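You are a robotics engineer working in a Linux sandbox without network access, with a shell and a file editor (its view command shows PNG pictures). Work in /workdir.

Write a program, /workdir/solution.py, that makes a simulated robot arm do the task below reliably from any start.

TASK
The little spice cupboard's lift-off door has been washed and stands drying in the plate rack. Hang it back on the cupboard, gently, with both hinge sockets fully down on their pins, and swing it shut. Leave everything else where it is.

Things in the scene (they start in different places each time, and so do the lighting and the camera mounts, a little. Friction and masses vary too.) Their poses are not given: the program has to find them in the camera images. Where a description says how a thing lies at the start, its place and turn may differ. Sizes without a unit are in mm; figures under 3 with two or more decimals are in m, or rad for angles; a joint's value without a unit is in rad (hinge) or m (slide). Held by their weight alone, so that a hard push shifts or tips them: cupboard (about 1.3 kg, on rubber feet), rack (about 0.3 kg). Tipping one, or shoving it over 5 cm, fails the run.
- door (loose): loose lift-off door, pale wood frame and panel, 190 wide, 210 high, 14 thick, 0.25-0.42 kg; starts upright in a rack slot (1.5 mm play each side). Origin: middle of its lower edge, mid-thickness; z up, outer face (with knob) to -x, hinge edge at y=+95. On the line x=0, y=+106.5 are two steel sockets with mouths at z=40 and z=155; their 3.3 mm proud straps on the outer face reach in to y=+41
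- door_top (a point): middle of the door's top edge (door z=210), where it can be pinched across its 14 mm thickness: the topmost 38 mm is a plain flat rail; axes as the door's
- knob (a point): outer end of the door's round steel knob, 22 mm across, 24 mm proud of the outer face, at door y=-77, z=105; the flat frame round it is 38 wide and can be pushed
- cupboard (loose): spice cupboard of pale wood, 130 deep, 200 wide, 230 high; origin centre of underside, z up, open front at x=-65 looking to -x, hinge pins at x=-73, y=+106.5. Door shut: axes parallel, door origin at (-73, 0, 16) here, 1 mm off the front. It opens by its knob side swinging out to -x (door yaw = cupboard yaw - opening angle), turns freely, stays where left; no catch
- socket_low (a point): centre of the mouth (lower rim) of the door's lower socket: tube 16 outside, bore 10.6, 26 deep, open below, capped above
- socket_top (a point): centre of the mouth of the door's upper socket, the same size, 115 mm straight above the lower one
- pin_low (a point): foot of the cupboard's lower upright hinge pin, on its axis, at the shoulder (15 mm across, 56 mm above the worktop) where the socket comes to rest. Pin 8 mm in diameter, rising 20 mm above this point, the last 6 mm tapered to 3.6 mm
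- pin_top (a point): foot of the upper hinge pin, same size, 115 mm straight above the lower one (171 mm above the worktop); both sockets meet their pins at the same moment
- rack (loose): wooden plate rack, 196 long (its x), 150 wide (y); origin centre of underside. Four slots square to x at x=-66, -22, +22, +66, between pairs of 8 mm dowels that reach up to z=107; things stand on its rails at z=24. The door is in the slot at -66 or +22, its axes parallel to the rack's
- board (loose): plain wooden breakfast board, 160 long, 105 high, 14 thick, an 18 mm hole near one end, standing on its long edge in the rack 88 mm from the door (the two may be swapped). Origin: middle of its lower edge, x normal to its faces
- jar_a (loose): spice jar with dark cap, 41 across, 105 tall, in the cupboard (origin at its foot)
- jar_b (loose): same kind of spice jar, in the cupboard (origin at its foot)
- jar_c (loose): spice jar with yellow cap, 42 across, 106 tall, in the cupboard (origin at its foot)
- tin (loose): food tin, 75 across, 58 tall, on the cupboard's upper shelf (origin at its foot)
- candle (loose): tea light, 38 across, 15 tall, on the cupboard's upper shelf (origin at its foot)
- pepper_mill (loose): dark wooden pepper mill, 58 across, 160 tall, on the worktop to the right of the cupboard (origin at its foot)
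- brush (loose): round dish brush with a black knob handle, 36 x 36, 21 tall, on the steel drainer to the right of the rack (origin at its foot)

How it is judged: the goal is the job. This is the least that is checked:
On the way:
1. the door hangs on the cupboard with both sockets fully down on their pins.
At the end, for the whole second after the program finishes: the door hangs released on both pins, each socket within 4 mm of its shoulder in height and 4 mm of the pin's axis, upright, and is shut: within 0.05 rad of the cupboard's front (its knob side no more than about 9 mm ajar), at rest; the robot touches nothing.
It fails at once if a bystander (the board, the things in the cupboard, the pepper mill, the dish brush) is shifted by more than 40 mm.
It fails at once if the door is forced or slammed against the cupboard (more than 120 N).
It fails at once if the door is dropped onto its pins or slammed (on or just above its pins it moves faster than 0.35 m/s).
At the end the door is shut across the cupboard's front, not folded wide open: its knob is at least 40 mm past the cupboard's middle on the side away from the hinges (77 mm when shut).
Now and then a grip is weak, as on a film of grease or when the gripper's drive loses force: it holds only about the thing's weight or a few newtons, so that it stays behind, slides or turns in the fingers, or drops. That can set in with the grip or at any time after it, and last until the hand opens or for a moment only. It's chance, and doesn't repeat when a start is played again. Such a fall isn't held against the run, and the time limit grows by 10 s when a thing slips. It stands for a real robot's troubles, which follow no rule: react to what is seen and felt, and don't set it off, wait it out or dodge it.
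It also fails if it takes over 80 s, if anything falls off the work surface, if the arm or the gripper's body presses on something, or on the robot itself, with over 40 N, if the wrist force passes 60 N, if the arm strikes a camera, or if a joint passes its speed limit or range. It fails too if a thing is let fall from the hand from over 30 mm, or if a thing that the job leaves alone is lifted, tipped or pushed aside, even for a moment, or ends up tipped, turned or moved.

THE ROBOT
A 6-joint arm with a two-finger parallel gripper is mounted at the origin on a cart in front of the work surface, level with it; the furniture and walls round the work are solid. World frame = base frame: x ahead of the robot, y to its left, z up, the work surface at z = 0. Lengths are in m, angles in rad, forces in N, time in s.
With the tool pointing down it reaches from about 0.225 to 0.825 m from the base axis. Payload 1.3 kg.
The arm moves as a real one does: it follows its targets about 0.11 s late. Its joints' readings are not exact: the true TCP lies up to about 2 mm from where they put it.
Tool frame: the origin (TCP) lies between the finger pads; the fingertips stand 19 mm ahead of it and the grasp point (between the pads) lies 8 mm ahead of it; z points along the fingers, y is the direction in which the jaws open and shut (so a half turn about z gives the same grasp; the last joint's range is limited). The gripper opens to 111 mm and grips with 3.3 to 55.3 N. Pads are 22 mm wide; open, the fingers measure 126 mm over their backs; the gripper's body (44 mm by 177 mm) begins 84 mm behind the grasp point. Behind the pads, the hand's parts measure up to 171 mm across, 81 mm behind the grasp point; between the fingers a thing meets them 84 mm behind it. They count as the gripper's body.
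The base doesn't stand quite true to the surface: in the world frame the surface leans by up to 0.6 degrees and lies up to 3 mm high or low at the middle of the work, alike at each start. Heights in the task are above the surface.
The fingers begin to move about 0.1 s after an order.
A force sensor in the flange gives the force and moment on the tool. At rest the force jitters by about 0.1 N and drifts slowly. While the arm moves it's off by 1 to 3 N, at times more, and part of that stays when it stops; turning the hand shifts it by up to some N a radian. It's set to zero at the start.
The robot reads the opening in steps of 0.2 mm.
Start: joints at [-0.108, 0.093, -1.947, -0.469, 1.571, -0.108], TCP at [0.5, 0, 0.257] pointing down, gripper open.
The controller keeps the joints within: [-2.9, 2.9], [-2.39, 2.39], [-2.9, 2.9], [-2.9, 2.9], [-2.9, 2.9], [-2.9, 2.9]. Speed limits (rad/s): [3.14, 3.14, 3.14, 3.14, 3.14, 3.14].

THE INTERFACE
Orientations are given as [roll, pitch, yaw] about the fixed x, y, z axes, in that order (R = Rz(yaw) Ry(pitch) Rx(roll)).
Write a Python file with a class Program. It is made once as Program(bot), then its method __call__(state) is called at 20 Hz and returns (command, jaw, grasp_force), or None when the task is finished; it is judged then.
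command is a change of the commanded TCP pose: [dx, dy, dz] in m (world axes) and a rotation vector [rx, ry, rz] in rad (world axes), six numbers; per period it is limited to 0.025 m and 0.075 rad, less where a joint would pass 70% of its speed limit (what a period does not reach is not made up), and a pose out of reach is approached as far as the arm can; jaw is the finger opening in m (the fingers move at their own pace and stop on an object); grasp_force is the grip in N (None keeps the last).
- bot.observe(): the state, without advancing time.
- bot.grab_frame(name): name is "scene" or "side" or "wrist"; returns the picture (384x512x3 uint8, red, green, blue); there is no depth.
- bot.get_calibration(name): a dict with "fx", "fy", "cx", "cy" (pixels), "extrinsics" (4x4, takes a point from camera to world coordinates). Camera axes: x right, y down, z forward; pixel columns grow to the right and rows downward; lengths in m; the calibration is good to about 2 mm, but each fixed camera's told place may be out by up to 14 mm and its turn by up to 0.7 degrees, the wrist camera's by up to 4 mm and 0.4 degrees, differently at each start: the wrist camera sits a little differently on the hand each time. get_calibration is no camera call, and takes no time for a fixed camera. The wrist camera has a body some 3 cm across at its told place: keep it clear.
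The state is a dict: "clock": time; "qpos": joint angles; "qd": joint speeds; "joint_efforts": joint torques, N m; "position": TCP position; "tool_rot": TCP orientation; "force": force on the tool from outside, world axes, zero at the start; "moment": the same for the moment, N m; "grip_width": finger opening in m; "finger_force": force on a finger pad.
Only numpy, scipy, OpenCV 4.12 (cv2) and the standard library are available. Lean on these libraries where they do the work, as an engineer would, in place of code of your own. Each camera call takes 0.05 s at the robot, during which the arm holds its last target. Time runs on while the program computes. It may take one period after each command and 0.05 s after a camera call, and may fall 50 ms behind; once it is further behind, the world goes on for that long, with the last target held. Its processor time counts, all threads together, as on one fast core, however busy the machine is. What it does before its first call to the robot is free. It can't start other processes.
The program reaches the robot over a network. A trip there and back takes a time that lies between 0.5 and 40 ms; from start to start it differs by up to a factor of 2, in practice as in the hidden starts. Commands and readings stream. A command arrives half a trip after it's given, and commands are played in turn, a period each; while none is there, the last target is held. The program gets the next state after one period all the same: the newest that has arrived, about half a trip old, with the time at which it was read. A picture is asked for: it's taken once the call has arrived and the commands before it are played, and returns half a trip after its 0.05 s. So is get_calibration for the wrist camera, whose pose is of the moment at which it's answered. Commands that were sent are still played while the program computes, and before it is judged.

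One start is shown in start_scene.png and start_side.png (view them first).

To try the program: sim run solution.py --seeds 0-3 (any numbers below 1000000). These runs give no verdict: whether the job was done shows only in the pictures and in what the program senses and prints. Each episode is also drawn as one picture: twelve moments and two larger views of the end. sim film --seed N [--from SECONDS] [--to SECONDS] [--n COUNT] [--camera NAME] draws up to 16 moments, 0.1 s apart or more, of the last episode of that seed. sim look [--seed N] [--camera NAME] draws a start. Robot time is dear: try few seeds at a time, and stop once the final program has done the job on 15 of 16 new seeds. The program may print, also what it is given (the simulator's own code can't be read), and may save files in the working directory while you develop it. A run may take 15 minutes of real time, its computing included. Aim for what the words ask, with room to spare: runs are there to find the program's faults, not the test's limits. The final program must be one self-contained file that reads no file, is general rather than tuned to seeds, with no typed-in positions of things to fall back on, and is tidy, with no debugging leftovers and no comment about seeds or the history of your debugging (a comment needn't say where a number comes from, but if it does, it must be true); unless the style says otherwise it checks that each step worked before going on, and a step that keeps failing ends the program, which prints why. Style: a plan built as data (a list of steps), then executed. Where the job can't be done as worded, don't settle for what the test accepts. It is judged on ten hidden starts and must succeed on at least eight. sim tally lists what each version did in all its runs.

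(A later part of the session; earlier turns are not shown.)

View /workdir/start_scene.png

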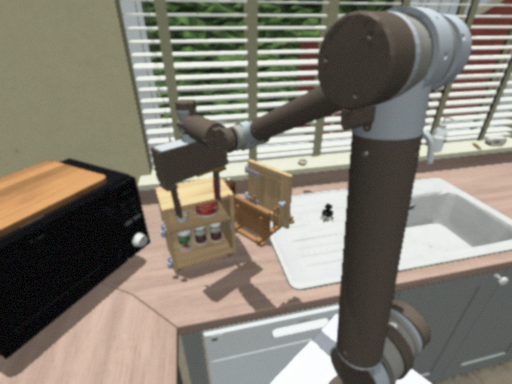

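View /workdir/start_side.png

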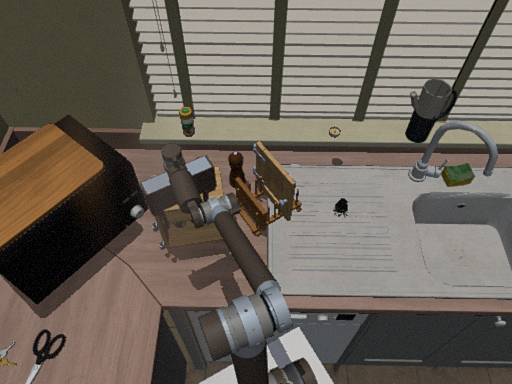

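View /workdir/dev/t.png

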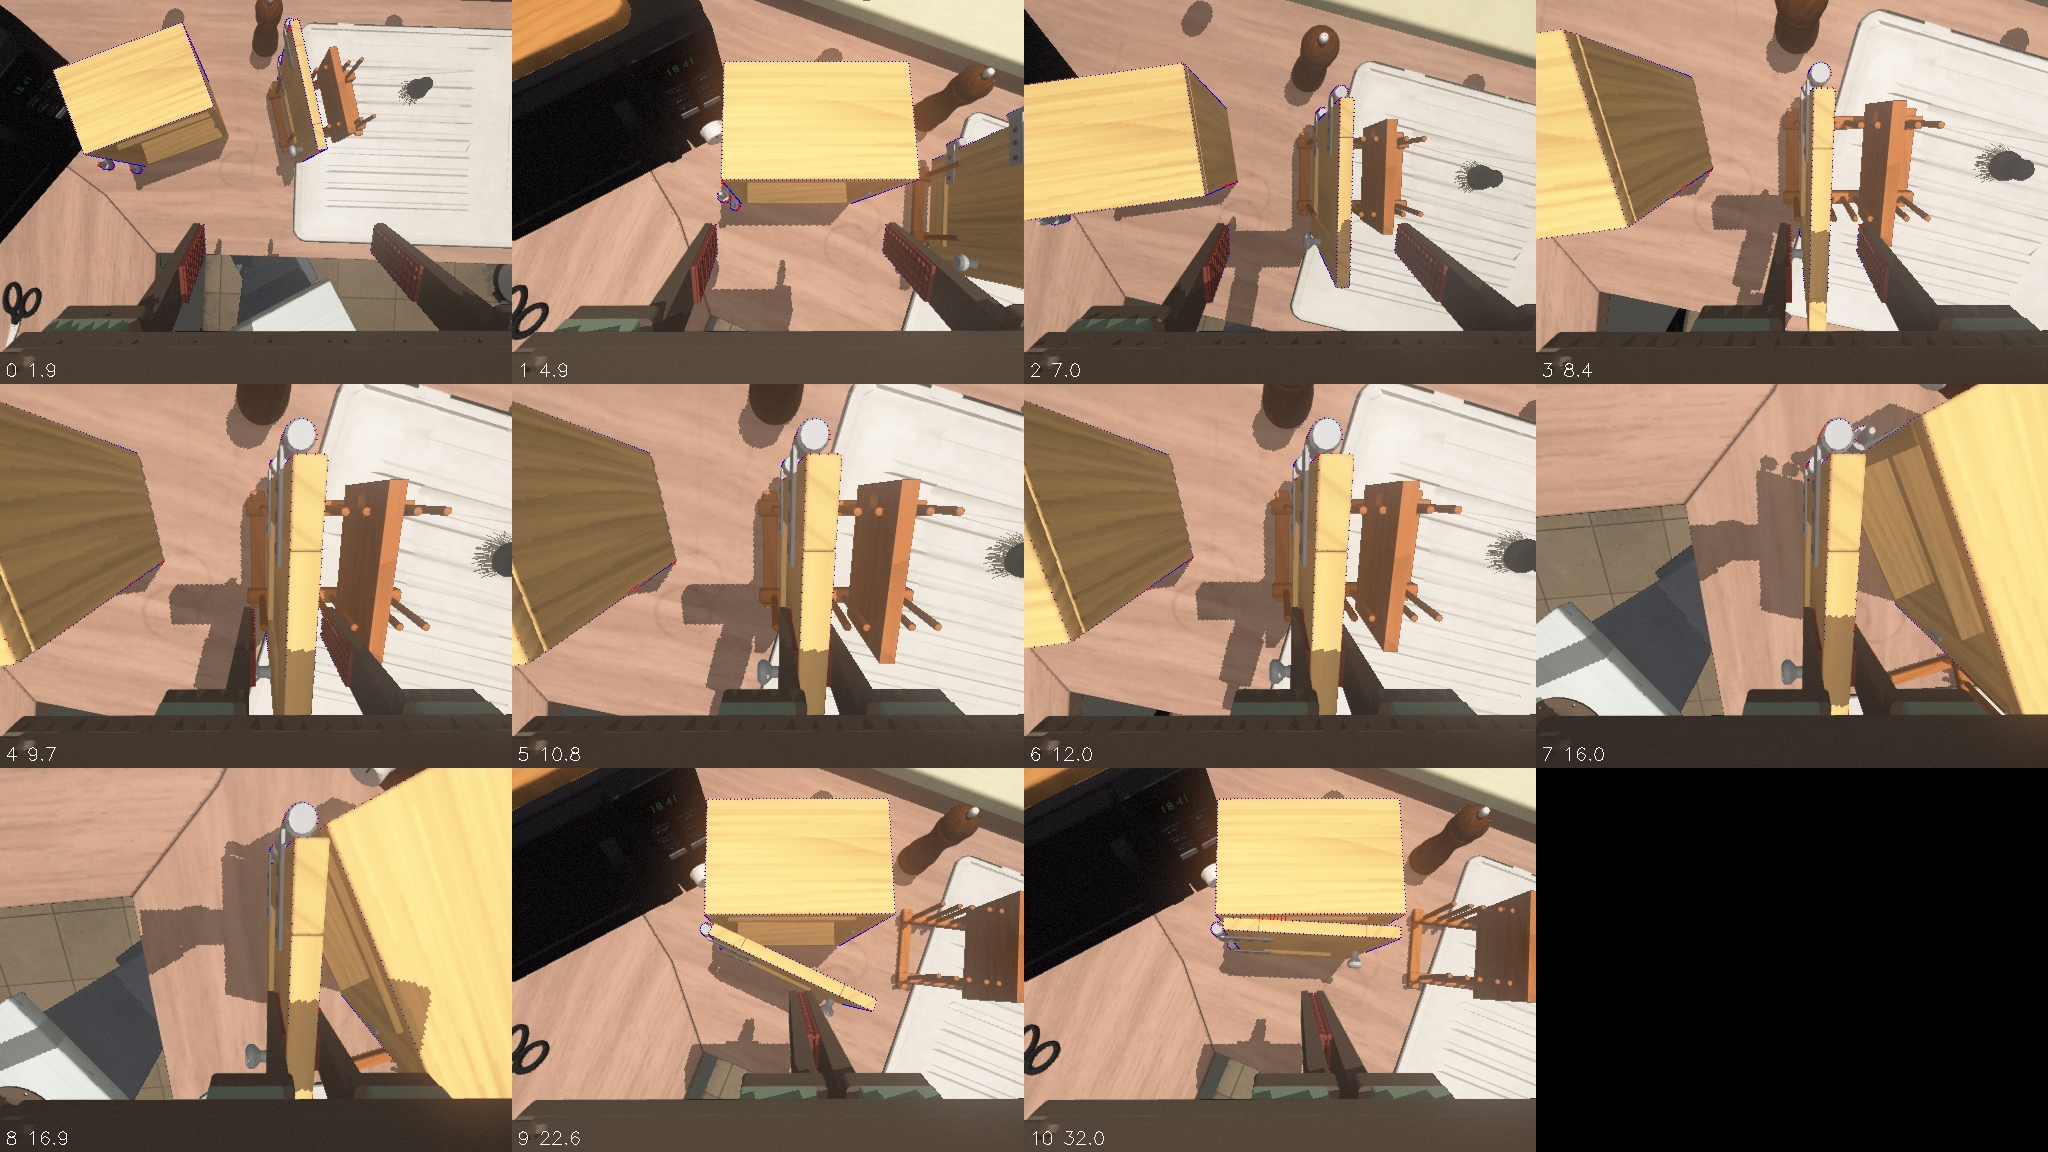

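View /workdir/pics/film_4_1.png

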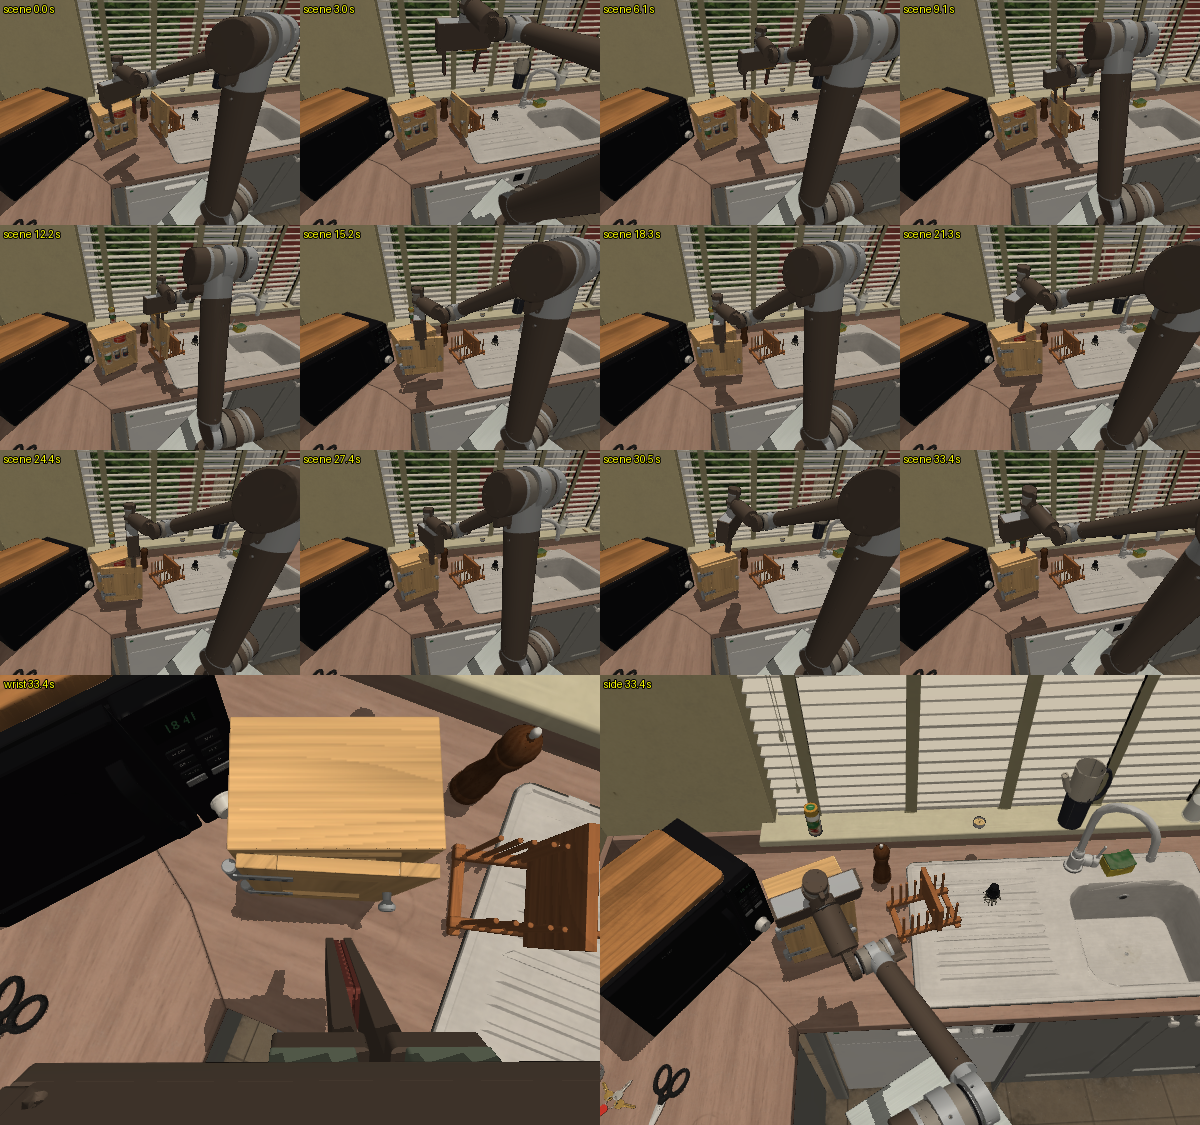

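```bash
cd /workdir; sim film --seed 1 --from 27 --to 29.2 --n 6 --camera wrist; python3 -c "
import pickle,cv2,numpy as np
L=pickle.load(open('dev/logs/4065022.pkl','rb'))
z=lambda a:cv2.resize(a[...,::-1],None,fx=8,fy=8,interpolation=0)
cv2.imwrite('dev/t.png',np.hstack([z(L['sight'][i][1]['img'][20:140,255:355]) for i in (5,8)]))
im=L['sight'][5][1]['img']; print(im[110,280:335].sum(1)); print(im[60:80,310].sum(1))
for px,n,e in L['sight'][5][1]['pts']:
  for p,nn,ee in zip(px,n,e):
    if abs(p[1]-110)<8 or (p[1]<75 and p[0]>280): print(p.round(1),nn.round(1),ee.round(2))
"
```

View /workdir/dev/t.png

```text
picture: /workdir/pics/part_0_1.png
[360 384 382 372 315 300 312 302 314 307 314 302 322 474 541 575 614 611
 617 616 611 610 610 609 610 613 609 614 613 607 608 605 601 600 595 591
 590 590 583 581 583 581 590 592 600 590 572 394 682 695 696 699 703 708
 708]
[674 670 549 423 411 419 488 548 545 493 597 612 623 623 628 627 628 628
 622 621]
[326.5 116.6] [1.  0.1] -0.03
[327.2 106.5] [1.  0.1] -0.21
[329.3  75. ] [1.  0.1] -0.2
[325.2  69.5] [-0. -1.] -0.92
[316.3  69.6] [-0. -1.] -0.07
[307.3  69.6] [-0. -1.] -0.16
[298.4  69.6] [-0. -1.] -0.27
[289.2  74.8] [-0.7 -0.7] 0.45
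[290.5  73.5] [-0.7 -0.7] 0.41
[291.8  72. ] [-0.7 -0.7] 1.26
[293.2  70.4] [-0.7 -0.7] 1.42
[292.7 106.6] [-1. -0.] 0.17
[292.4 116.7] [-1. -0.] 0.18
[317.9  50.2] [ 1.  -0.1] 1.39
[317.   45.6] [ 1.  -0.3] 1.22
[315.   41.4] [ 0.8 -0.5] 0.5
[312.1  37.9] [ 0.7 -0.7] 0.23
[308.4  35.4] [ 0.4 -0.9] -0.1
[304.2  34.2] [ 0.1 -1. ] 0.05
[299.8  34.2] [-0.1 -1. ] 0.59
[295.5  35.5] [-0.4 -0.9] -0.22
[291.6  37.9] [-0.6 -0.8] -0.91
[288.3  41.4] [-0.8 -0.6] -0.89
[282.1  53.7] [-0.9 -0.4] -0.49
[282.8  52. ] [-0.9 -0.4] -0.57
[283.7  50.3] [-0.9 -0.4] -0.6
[284.5  48.4] [-0.9 -0.4] -0.74
[285.5  46.5] [-0.9 -0.4] -0.94
[286.4  44.4] [-0.9 -0.4] -0.96
[317.6  55. ] [1.  0.2] 1.94
```

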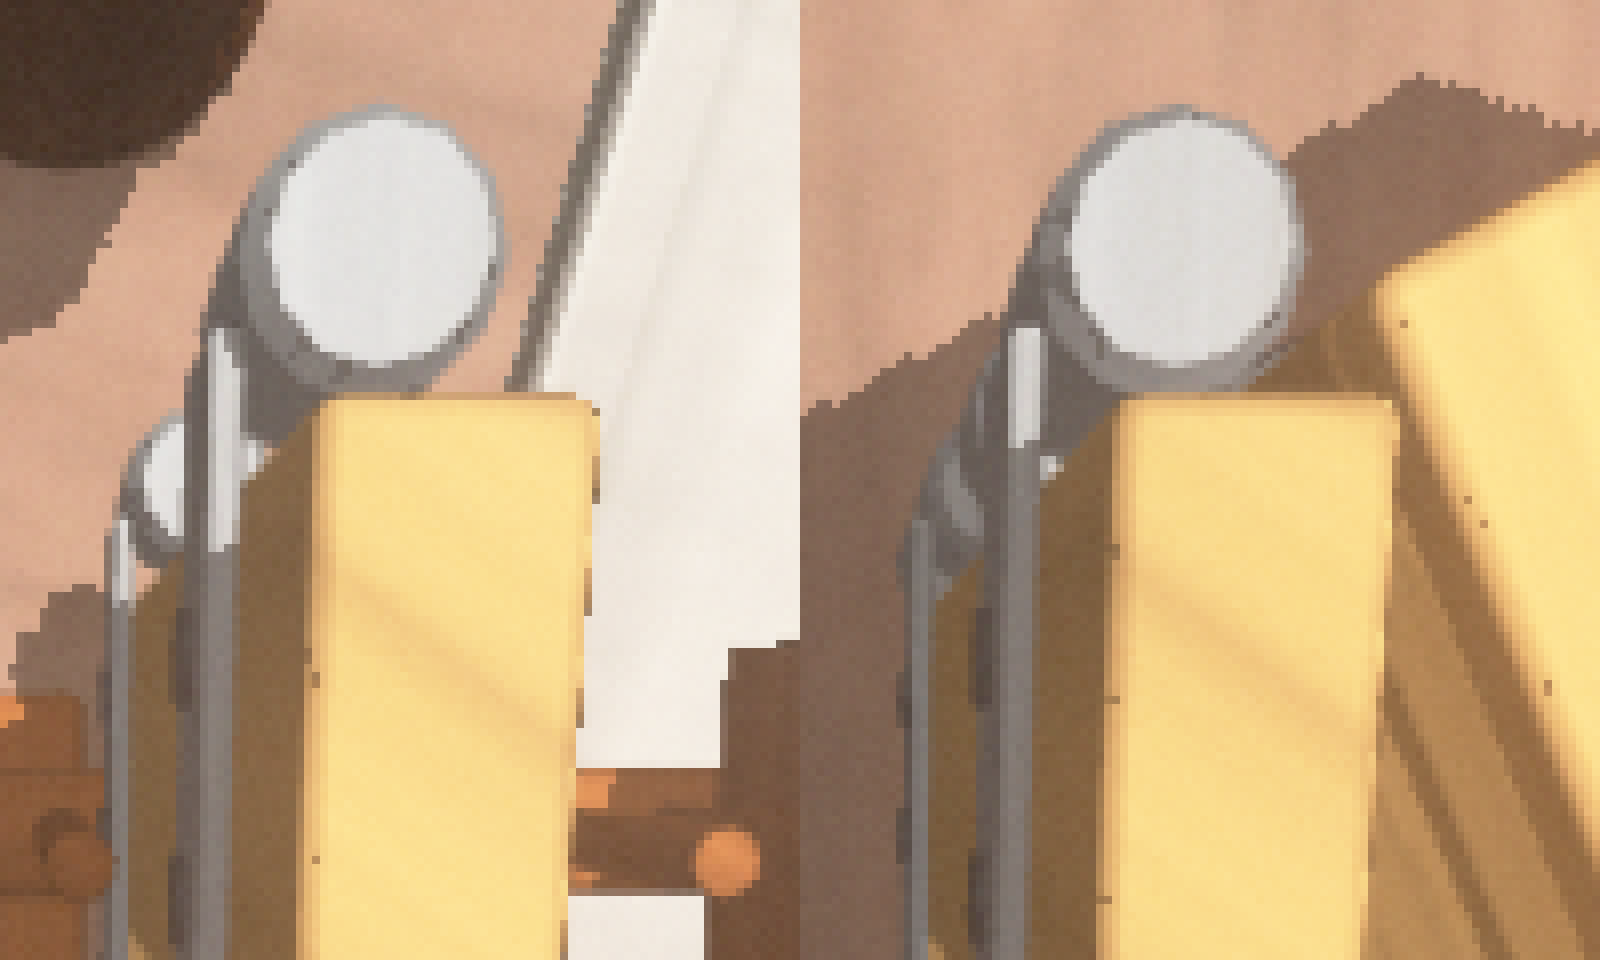

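View /workdir/pics/part_0_1.png

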